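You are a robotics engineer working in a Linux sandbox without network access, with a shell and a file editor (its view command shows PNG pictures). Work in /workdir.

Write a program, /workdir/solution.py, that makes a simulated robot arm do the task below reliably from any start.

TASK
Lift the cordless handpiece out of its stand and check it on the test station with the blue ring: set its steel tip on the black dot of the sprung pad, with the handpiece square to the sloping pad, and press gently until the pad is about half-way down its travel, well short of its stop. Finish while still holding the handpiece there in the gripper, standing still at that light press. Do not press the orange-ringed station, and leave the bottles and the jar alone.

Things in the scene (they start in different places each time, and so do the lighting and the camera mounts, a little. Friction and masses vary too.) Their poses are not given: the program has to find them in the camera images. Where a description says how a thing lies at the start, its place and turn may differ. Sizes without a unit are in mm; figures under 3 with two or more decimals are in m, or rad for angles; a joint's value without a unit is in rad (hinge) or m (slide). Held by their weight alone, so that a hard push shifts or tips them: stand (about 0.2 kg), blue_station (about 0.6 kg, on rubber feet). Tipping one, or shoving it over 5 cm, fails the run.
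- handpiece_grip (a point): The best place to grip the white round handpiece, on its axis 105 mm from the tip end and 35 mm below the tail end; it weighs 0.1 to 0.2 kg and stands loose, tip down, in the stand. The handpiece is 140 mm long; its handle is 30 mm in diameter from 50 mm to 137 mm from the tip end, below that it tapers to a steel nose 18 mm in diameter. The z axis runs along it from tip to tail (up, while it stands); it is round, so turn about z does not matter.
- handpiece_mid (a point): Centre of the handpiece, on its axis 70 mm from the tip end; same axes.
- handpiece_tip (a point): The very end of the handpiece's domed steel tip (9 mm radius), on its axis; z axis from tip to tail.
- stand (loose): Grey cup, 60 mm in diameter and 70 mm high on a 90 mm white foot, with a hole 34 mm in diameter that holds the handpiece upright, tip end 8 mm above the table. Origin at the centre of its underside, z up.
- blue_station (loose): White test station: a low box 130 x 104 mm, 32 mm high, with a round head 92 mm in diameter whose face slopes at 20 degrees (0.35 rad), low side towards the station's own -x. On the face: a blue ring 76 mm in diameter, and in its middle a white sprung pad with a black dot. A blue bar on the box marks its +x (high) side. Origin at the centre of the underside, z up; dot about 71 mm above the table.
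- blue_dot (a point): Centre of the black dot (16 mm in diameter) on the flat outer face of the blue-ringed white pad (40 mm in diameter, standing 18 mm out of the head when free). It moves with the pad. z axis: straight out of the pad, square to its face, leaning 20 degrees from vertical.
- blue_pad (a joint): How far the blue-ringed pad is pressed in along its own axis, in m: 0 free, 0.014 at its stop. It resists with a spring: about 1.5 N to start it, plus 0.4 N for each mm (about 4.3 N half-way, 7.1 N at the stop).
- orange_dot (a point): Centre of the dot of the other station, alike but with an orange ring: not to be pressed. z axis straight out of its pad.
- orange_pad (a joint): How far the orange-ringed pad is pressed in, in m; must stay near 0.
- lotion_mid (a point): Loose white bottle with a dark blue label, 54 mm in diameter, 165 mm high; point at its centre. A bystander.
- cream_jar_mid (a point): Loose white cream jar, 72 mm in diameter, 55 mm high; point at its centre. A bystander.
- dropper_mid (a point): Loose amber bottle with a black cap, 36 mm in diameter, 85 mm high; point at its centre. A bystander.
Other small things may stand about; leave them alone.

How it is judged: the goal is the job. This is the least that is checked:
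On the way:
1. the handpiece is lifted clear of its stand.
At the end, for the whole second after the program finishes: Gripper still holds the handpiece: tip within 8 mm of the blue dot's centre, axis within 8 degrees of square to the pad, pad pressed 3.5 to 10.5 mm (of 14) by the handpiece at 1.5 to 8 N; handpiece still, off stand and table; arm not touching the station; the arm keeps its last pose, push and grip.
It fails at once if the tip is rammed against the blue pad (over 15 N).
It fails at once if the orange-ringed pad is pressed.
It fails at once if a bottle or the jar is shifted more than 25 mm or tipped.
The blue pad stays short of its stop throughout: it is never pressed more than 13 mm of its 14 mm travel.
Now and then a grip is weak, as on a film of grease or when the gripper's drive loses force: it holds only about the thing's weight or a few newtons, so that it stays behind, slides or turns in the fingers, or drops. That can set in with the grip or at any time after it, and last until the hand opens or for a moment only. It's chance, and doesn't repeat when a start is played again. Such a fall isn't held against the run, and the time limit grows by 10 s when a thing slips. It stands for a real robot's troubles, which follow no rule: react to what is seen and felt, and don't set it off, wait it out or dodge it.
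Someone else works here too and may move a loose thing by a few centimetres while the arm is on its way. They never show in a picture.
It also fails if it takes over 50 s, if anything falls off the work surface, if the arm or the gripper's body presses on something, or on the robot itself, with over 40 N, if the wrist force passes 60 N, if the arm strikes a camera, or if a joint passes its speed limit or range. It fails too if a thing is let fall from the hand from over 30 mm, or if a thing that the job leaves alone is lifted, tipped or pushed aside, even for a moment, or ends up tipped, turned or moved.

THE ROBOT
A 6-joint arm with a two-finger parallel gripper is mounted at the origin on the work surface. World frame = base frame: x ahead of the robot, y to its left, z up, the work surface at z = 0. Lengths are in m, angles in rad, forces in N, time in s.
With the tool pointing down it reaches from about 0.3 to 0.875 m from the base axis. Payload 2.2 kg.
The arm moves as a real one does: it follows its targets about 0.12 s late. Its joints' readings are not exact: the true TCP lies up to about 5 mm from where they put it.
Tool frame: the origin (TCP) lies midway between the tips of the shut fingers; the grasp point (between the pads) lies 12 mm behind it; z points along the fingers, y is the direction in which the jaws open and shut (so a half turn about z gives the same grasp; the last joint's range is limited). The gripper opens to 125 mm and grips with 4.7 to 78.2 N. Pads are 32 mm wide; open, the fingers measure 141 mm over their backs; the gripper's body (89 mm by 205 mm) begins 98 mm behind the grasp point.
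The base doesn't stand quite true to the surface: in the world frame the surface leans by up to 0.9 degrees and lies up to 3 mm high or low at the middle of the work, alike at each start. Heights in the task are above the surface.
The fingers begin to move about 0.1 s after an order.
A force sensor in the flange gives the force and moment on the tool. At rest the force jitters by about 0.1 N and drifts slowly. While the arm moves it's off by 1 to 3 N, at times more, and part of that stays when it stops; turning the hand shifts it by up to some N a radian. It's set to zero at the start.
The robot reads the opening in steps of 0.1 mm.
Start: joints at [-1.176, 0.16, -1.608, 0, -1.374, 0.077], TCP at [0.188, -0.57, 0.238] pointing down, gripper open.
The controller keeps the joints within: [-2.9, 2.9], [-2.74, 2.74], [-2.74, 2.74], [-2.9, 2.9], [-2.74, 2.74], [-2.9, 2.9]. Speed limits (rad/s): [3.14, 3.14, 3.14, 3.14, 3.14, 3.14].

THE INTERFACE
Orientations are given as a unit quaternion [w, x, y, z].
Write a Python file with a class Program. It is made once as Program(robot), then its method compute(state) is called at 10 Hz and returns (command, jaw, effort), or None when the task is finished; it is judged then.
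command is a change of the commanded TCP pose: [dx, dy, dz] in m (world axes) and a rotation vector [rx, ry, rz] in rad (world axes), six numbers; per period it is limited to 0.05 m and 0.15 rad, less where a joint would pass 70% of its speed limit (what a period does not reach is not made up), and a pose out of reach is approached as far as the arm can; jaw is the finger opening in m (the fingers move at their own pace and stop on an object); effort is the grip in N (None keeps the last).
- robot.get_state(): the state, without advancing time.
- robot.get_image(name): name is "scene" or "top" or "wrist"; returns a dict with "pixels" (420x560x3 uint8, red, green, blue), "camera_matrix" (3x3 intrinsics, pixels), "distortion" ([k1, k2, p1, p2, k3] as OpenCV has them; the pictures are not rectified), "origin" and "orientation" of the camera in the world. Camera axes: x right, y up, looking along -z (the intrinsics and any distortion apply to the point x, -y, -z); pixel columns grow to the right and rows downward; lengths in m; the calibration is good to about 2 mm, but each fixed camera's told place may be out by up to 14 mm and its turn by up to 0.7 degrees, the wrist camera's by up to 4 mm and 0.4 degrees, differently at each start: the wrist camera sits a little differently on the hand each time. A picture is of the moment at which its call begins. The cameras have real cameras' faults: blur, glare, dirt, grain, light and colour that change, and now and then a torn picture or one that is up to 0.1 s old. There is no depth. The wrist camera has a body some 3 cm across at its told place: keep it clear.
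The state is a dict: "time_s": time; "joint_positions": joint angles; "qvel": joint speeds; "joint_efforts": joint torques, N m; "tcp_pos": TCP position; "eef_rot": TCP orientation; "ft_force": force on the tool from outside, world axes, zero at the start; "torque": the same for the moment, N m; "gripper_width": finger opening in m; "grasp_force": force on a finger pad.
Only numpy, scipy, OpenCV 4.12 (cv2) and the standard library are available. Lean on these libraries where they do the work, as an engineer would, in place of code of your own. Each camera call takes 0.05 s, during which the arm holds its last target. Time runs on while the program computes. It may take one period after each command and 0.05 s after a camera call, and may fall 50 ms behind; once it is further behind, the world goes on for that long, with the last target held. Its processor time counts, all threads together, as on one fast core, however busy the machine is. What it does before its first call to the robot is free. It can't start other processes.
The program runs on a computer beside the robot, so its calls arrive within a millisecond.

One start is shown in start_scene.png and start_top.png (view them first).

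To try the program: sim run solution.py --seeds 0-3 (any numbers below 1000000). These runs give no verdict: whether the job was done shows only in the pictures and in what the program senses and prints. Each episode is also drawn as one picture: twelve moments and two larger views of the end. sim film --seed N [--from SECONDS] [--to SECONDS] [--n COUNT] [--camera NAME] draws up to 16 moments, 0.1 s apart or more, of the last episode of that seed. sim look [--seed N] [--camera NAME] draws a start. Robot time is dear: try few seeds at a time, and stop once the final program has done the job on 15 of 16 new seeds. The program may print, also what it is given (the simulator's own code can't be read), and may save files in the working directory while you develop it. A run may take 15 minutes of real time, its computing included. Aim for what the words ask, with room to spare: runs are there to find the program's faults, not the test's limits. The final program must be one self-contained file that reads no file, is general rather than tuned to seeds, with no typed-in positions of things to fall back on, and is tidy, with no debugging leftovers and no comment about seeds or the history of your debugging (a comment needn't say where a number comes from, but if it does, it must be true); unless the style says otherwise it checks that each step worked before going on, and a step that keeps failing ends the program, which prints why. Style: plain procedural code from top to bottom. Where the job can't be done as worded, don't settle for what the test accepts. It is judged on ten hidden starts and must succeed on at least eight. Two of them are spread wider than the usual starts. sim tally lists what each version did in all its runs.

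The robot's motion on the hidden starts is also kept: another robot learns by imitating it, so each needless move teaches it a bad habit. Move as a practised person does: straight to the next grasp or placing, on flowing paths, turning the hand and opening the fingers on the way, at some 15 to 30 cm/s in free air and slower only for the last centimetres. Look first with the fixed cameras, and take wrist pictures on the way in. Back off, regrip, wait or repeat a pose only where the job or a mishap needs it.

View /workdir/start_scene.png

View /workdir/start_top.png

```bash
cd /workdir; ls -la; sim --help; sim run --help; sim look --help; sim film --help; nproc; python3 -V
```

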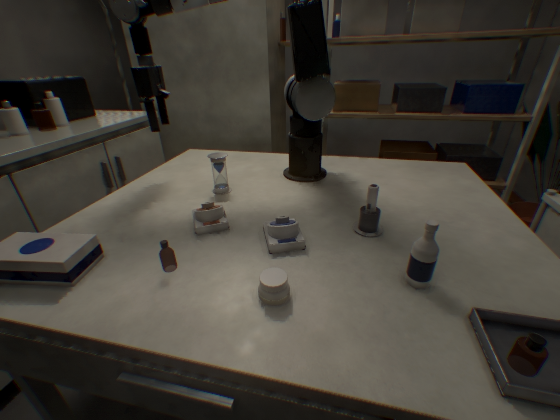

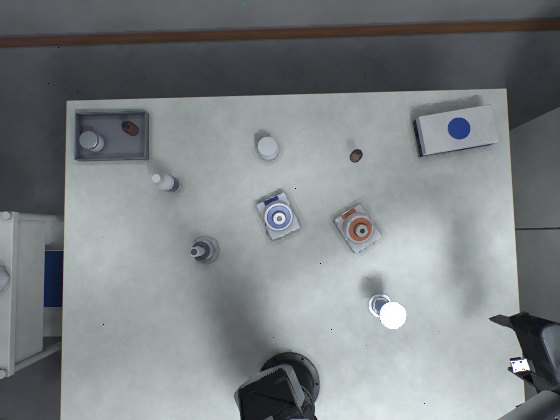

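```text
total 544
drwxr-xr-x  3 agent agent   4096 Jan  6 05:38 .
drwxr-xr-x 23 root  root    4096 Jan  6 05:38 ..
drwxr-xr-x  2 agent agent   4096 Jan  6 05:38 pics
-rw-r--r--  1 agent agent 247506 Jan  1  1970 start_scene.png
-rw-r--r--  1 agent agent 294807 Jan  1  1970 start_top.png
usage: sim [-h] {run,look,film,tally} ...

positional arguments:
  {run,look,film,tally}

options:
  -h, --help            show this help message and exit
usage: sim run [-h] [--seeds SEEDS] [--film] program

positional arguments:
  program

options:
  -h, --help     show this help message and exit
  --seeds SEEDS
  --film
usage: sim look [-h] [--seed SEED] [--camera CAMERA]

options:
  -h, --help       show this help message and exit
  --seed SEED
  --camera CAMERA
usage: sim film [-h] [--seed SEED] [--from START] [--to STOP] [--n N]
                [--camera CAMERA]

options:
  -h, --help       show this help message and exit
  --seed SEED
  --from START
  --to STOP
  --n N
  --camera CAMERA
4
Python 3.13.15
```

```bash
cd /workdir; mkdir -p data dev; cat > dev/cap.py <<'E'
import numpy as np, pickle, time, os, cv2
class Program:
    def __init__(s, robot):
        s.r=robot
    def compute(s, st):
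        d={'st':st}
        for n in ['top','scene','wrist']:
            d[n]=[s.r.get_image(n) for _ in range(2)]
        k=len([f for f in os.listdir('/workdir/data') if f.startswith('cap')])
        pickle.dump(d,open(f'/workdir/data/cap{k}.pkl','wb'))
        print(k, st)
        for n in ['top','scene','wrist']:
            print(n,{a:np.round(b,4).tolist() for a,b in d[n][0].items() if a!='pixels'})
        return None
E
time sim run dev/cap.py --seeds 0-3; ls pics data
```

```text
seed 0: ran (1.6 s)
  peaks (forces smoothed over 0.04 s; joint_speed as a share of its limit): {'wrist_N': 0.84, 'joint_speed': 0.0}
  printed:
    2 {'time_s': 0.0, 'joint_positions': array([-1.17617999,  0.1662749 , -1.61774132,  0.00237711, -1.37376339,
            0.07667646]), 'qvel': array([ 9.97972908e-06,  6.41943109e-03, -1.14493243e-02,  2.04215861e-03,
           -3.28303179e-03,  4.13872296e-04]), 'joint_efforts': array([-1.79081146e-01, -3.97133690e+01,  2.99742809e+01, -1.83846525e+00,
           -1.14138892e-01,  5.13895761e-03]), 'tcp_pos': array([ 0.18622927, -0.56430451,  0.22940228]), 'eef_rot': array([-0.00522077,  0.8099576 , -0.58643143, -0.00629288]), 'ft_force': array([0., 0., 0.]), 'torque': array([-8.98728040e-05, -1.26453906e-03,  7.64932831e-04]), 'grasp_force': 0.0, 'gripper_width': 0.125005}
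    top {'camera_matrix': [[375.3312, 0.0, 280.69], [0.0, 375.3312, 209.1719], [0.0, 0.0, 1.0]], 'distortion': [0.0, 0.0, 0.0, 0.0, 0.0], 'origin': [0.4736, -0.0072, 1.2326], 'orientation': [-0.7019, -0.0277, 0.0296, 0.7111]}
    scene {'camera_matrix': [[288.3222, 0.0, 279.5], [0.0, 288.3222, 209.5], [0.0, 0.0, 1.0]], 'distortion': [-0.0091, 0.0116, 0.0, 0.0, 0.0], 'origin': [1.2221, 0.2079, 0.495], 'orientation': [0.5105, 0.3011, 0.4013, 0.6983]}
    wrist {'camera_matrix': [[369.3667, 0.0, 276.9333], [0.0, 369.3667, 209.6167], [0.0, 0.0, 1.0]], 'distortion': [0.043, 0.0, 0.0, 0.0, 0.0], 'origin': [0.1962, -0.637, 0.434], 'orientation': [-0.1567, 0.0178, -0.1147, 0.9808]}
seed 1: ran (1.6 s)
  peaks (forces smoothed over 0.04 s; joint_speed as a share of its limit): {'wrist_N': 0.84, 'joint_speed': 0.0}
  printed:
    3 {'time_s': 0.0, 'joint_positions': array([-1.17616997,  0.16628409, -1.61775529,  0.00236713, -1.37376056,
            0.07670297]), 'qvel': array([-0.00070054,  0.0069203 , -0.01129778,  0.00242702, -0.00130588,
            0.00131038]), 'joint_efforts': array([-1.76286559e-01, -3.97302679e+01,  2.99806591e+01, -1.83655143e+00,
           -9.98982969e-02,  1.19849323e-02]), 'tcp_pos': array([ 0.18622872, -0.56429777,  0.22939006]), 'eef_rot': array([-0.0052218 ,  0.80995329, -0.58643725, -0.0063042 ]), 'ft_force': array([0., 0., 0.]), 'torque': array([0.01465673, 0.00977059, 0.00552282]), 'grasp_force': 0.0, 'gripper_width': 0.125005}
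    top {'camera_matrix': [[375.3312, 0.0, 280.69], [0.0, 375.3312, 209.1719], [0.0, 0.0, 1.0]], 'distortion': [0.0, 0.0, 0.0, 0.0, 0.0], 'origin': [0.4461, 0.0064, 1.2472], 'orientation': [-0.6992, -0.0345, 0.0302, 0.7134]}
    scene {'camera_matrix': [[288.3222, 0.0, 279.5], [0.0, 288.3222, 209.5], [0.0, 0.0, 1.0]], 'distortion': [-0.0091, 0.0116, 0.0, 0.0, 0.0], 'origin': [1.2286, 0.1888, 0.449], 'orientation': [0.5202, 0.3152, 0.4053, 0.6825]}
    wrist {'camera_matrix': [[369.3667, 0.0, 276.9333], [0.0, 369.3667, 209.6167], [0.0, 0.0, 1.0]], 'distortion': [0.043, 0.0, 0.0, 0.0, 0.0], 'origin': [0.1962, -0.637, 0.434], 'orientation': [-0.1567, 0.0178, -0.1147, 0.9808]}
seed 2: ran (1.6 s)
  peaks (forces smoothed over 0.04 s; joint_speed as a share of its limit): {'wrist_N': 0.84, 'joint_speed': 0.0}
  printed:
    0 {'time_s': 0.0, 'joint_positions': array([-1.17615648,  0.16628443, -1.61774885,  0.00237618, -1.37377146,
            0.07671101]), 'qvel': array([-0.00082867,  0.0062788 , -0.00976701,  0.0028405 , -0.00180373,
           -0.00034163]), 'joint_efforts': array([-1.79034851e-01, -3.97416275e+01,  2.99737773e+01, -1.83872215e+00,
           -1.12969548e-01, -9.29876762e-03]), 'tcp_pos': array([ 0.18623911, -0.56429284,  0.22939278]), 'eef_rot': array([-0.00522677,  0.80995434, -0.58643577, -0.00630399]), 'ft_force': array([0., 0., 0.]), 'torque': array([-0.000225  ,  0.0021293 ,  0.00160569]), 'grasp_force': 0.0, 'gripper_width': 0.125005}
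    top {'camera_matrix': [[375.3312, 0.0, 280.69], [0.0, 375.3312, 209.1719], [0.0, 0.0, 1.0]], 'distortion': [0.0, 0.0, 0.0, 0.0, 0.0], 'origin': [0.4644, 0.0195, 1.2615], 'orientation': [0.7113, 0.0234, -0.0404, -0.7013]}
    scene {'camera_matrix': [[288.3222, 0.0, 279.5], [0.0, 288.3222, 209.5], [0.0, 0.0, 1.0]], 'distortion': [-0.0091, 0.0116, 0.0, 0.0, 0.0], 'origin': [1.2389, 0.2205, 0.4729], 'orientation': [0.5104, 0.2915, 0.4144, 0.6948]}
    wrist {'camera_matrix': [[369.3667, 0.0, 276.9333], [0.0, 369.3667, 209.6167], [0.0, 0.0, 1.0]], 'distortion': [0.043, 0.0, 0.0, 0.0, 0.0], 'origin': [0.1962, -0.637, 0.434], 'orientation': [-0.1567, 0.0178, -0.1147, 0.9808]}
seed 3: ran (1.6 s)
  peaks (forces smoothed over 0.04 s; joint_speed as a share of its limit): {'wrist_N': 0.84, 'joint_speed': 0.0}
  printed:
    1 {'time_s': 0.0, 'joint_positions': array([-1.1761662 ,  0.16628262, -1.61775886,  0.00237504, -1.37374707,
            0.07669769]), 'qvel': array([-0.00099788,  0.00725254, -0.01030795,  0.00304502, -0.00262929,
           -0.00010035]), 'joint_efforts': array([-1.89820821e-01, -3.97607127e+01,  2.99708740e+01, -1.82426423e+00,
           -1.06888322e-01, -1.86390825e-03]), 'tcp_pos': array([ 0.18623503, -0.56429918,  0.2293885 ]), 'eef_rot': array([-0.00522213,  0.8099555 , -0.58643427, -0.00629732]), 'ft_force': array([0., 0., 0.]), 'torque': array([-0.01153843,  0.00180724,  0.00879603]), 'grasp_force': 0.0, 'gripper_width': 0.125005}
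    top {'camera_matrix': [[375.3312, 0.0, 280.69], [0.0, 375.3312, 209.1719], [0.0, 0.0, 1.0]], 'distortion': [0.0, 0.0, 0.0, 0.0, 0.0], 'origin': [0.4765, 0.0032, 1.2608], 'orientation': [0.7151, 0.0215, -0.0185, -0.6984]}
    scene {'camera_matrix': [[288.3222, 0.0, 279.5], [0.0, 288.3222, 209.5], [0.0, 0.0, 1.0]], 'distortion': [-0.0091, 0.0116, 0.0, 0.0, 0.0], 'origin': [1.2408, 0.2069, 0.4748], 'orientation': [0.5149, 0.2952, 0.4093, 0.6929]}
    wrist {'camera_matrix': [[369.3667, 0.0, 276.9333], [0.0, 369.3667, 209.6167], [0.0, 0.0, 1.0]], 'distortion': [0.043, 0.0, 0.0, 0.0, 0.0], 'origin': [0.1962, -0.637, 0.434], 'orientation': [-0.1567, 0.0178, -0.1147, 0.9808]}
4 run
data:
cap0.pkl
cap1.pkl
cap2.pkl
cap3.pkl

pics:

real	0m3.739s
user	0m0.018s
sys	0m0.003s
```

```bash
cd /workdir; cat > dev/m.py <<'E'
import pickle,cv2,numpy as np,glob
rows=[]
for k in range(4):
    d=pickle.load(open(f'data/cap{k}.pkl','rb'))
    rows.append(np.hstack([d[n][0]['pixels'][...,::-1] for n in ['top','scene','wrist']]))
cv2.imwrite('pics/m.png',np.vstack(rows))
E
python3 dev/m.py; sim look --seed 5 --camera wrist; ls pics
```

View /workdir/pics/m.png

```text
picture: /workdir/pics/look_1.png
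look_1.png
m.png
```

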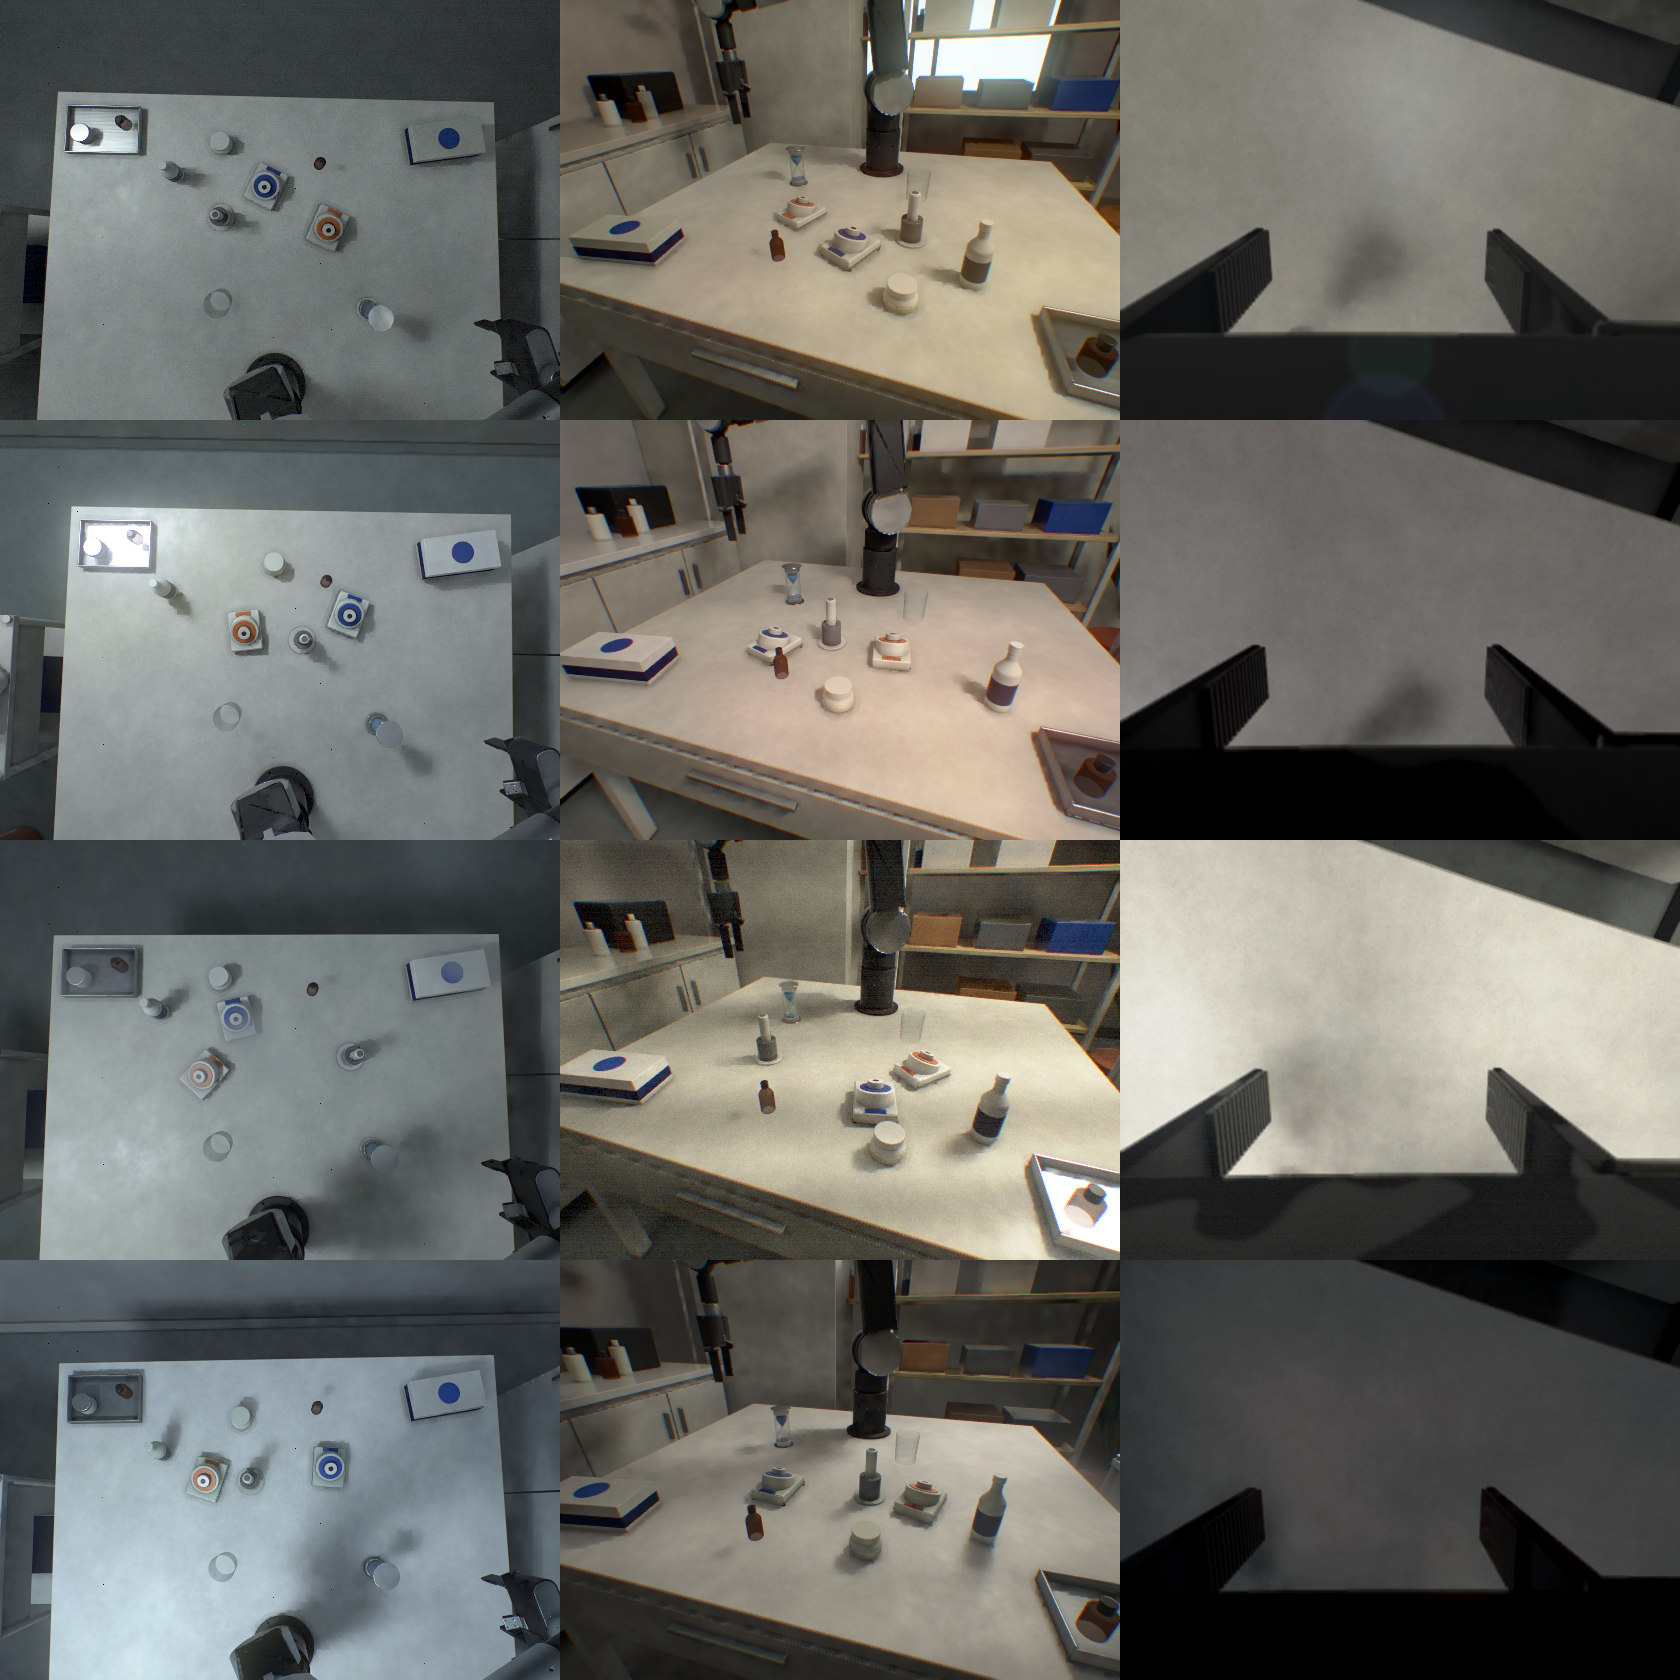

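```bash
cd /workdir; cat > dev/m.py <<'E'
import pickle,cv2,numpy as np,glob
rows=[]
for k in range(4):
    d=pickle.load(open(f'data/cap{k}.pkl','rb'))
    a=d['top'][0]['pixels'][130:270,170:400,::-1]; b=d['scene'][0]['pixels'][160:300,170:400,::-1]
    rows.append(cv2.resize(np.hstack([a,b]),None,fx=4,fy=4,interpolation=cv2.INTER_CUBIC))
cv2.imwrite('pics/m.png',np.vstack(rows[:2]));cv2.imwrite('pics/m2.png',np.vstack(rows[2:]))
from scipy.spatial.transform import Rotation as R
st=d['st'];w=d['wrist'][0]
q=lambda a:R.from_quat(a,scalar_first=True).as_matrix()
Rt=q(st['eef_rot']);print(Rt);print(Rt.T@(w['origin']-st['tcp_pos']));print(Rt.T@q(w['orientation']))
E
python3 dev/m.py
```

View /workdir/pics/m.png

View /workdir/pics/m2.png

```text
[[ 0.31210321 -0.95003941 -0.00408769]
 [-0.94990773 -0.31212817  0.01585287]
 [-0.01633674 -0.0010648  -0.99986598]]
[ 0.06887605  0.01296918 -0.20574243]
[[-7.87531474e-04  9.76686218e-01  2.14670474e-01]
 [ 9.99999689e-01  7.80225897e-04  1.18765045e-04]
 [-5.14952802e-05  2.14670500e-01 -9.76686528e-01]]
```

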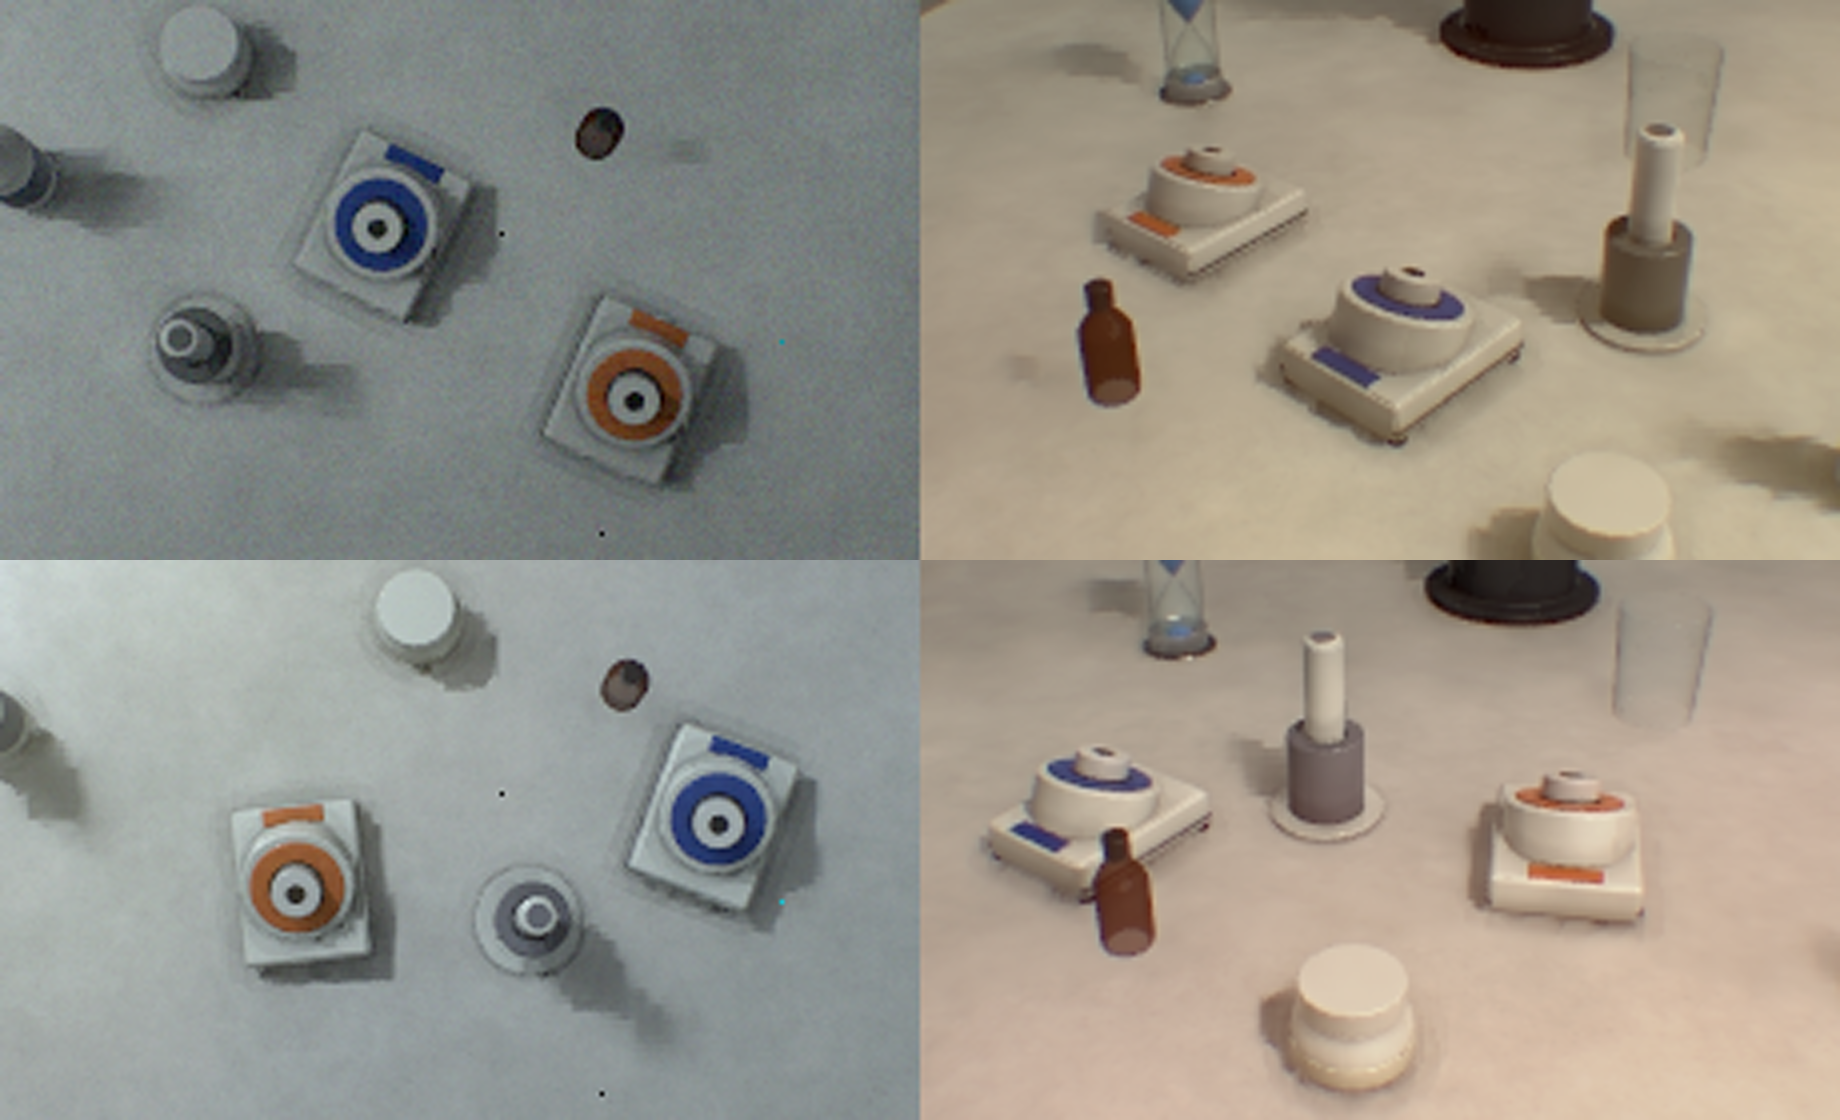

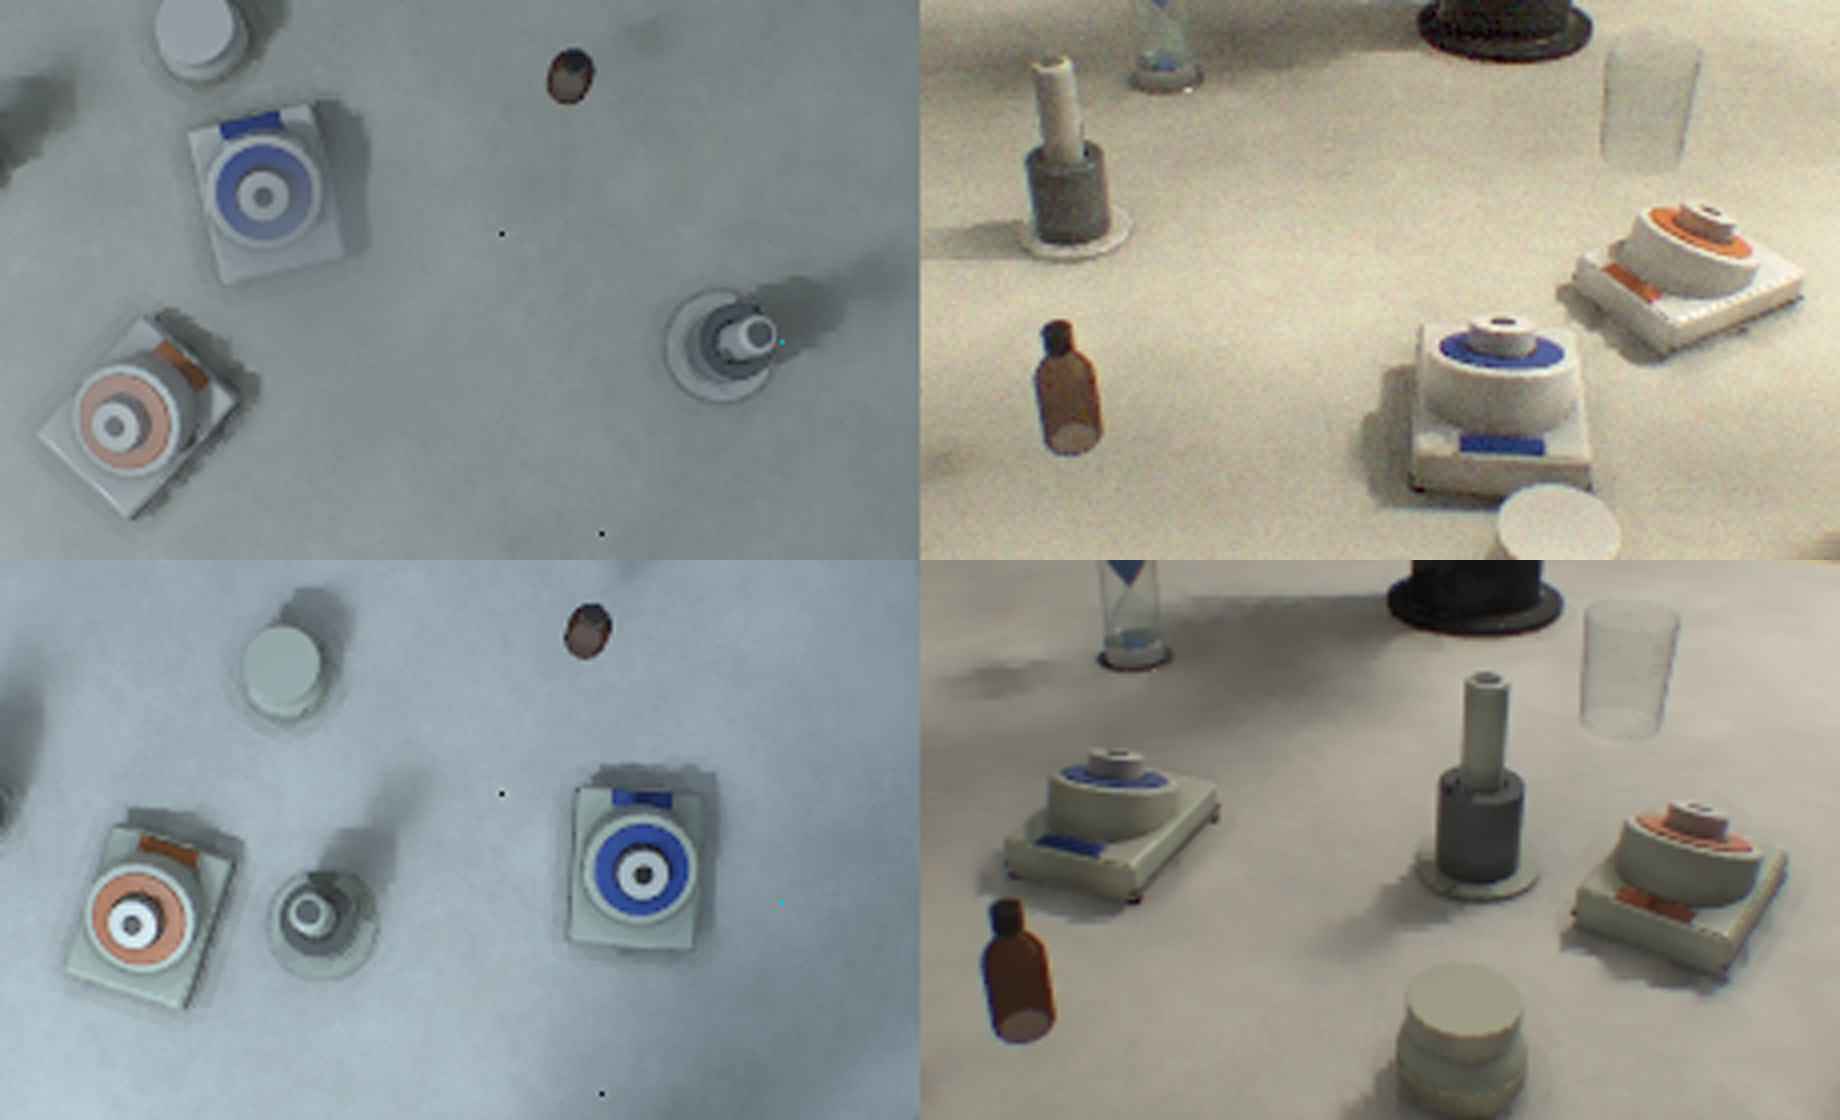

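```bash
cd /workdir; rm data/*; cat > dev/cap.py <<'E'
import numpy as np, pickle
class Program:
    def __init__(s, robot):
        s.r=robot
    def compute(s, st):
        d={'st':st}
        for n in ['top','scene']:
            d[n]=[s.r.get_image(n) for _ in range(2)]
        d['wrist']=[s.r.get_image('wrist')]
        k='%08d'%int(abs(d['top'][0]['origin'][0])*1e8)
        pickle.dump(d,open(f'/workdir/data/cap{k}.pkl','wb'))
        print('ID',k)
        return None
E
sim run dev/cap.py --seeds 0-31 > dev/cap.log; python3 - <<'E'
import re,os,pickle,cv2,numpy as np
t=open('/workdir/dev/cap.log').read()
for s,k in re.findall(r'seed (\d+):.*?ID (\d+)',t,re.S): os.rename(f'/workdir/data/cap{k}.pkl',f'/workdir/data/s{s}.pkl')
ims=[pickle.load(open(f'/workdir/data/s{k}.pkl','rb'))['top'][0]['pixels'][90:350,110:450,::-1] for k in range(30)]
cv2.imwrite('/workdir/pics/m.png',np.vstack([np.hstack(ims[i*5:i*5+5]) for i in range(6)]))
ims=[pickle.load(open(f'/workdir/data/s{k}.pkl','rb'))['scene'][0]['pixels'][120:340,130:470,::-1] for k in range(30)]
cv2.imwrite('/workdir/pics/m2.png',np.vstack([np.hstack(ims[i*5:i*5+5]) for i in range(6)]))
E
```

View /workdir/pics/m.png

View /workdir/pics/m2.png

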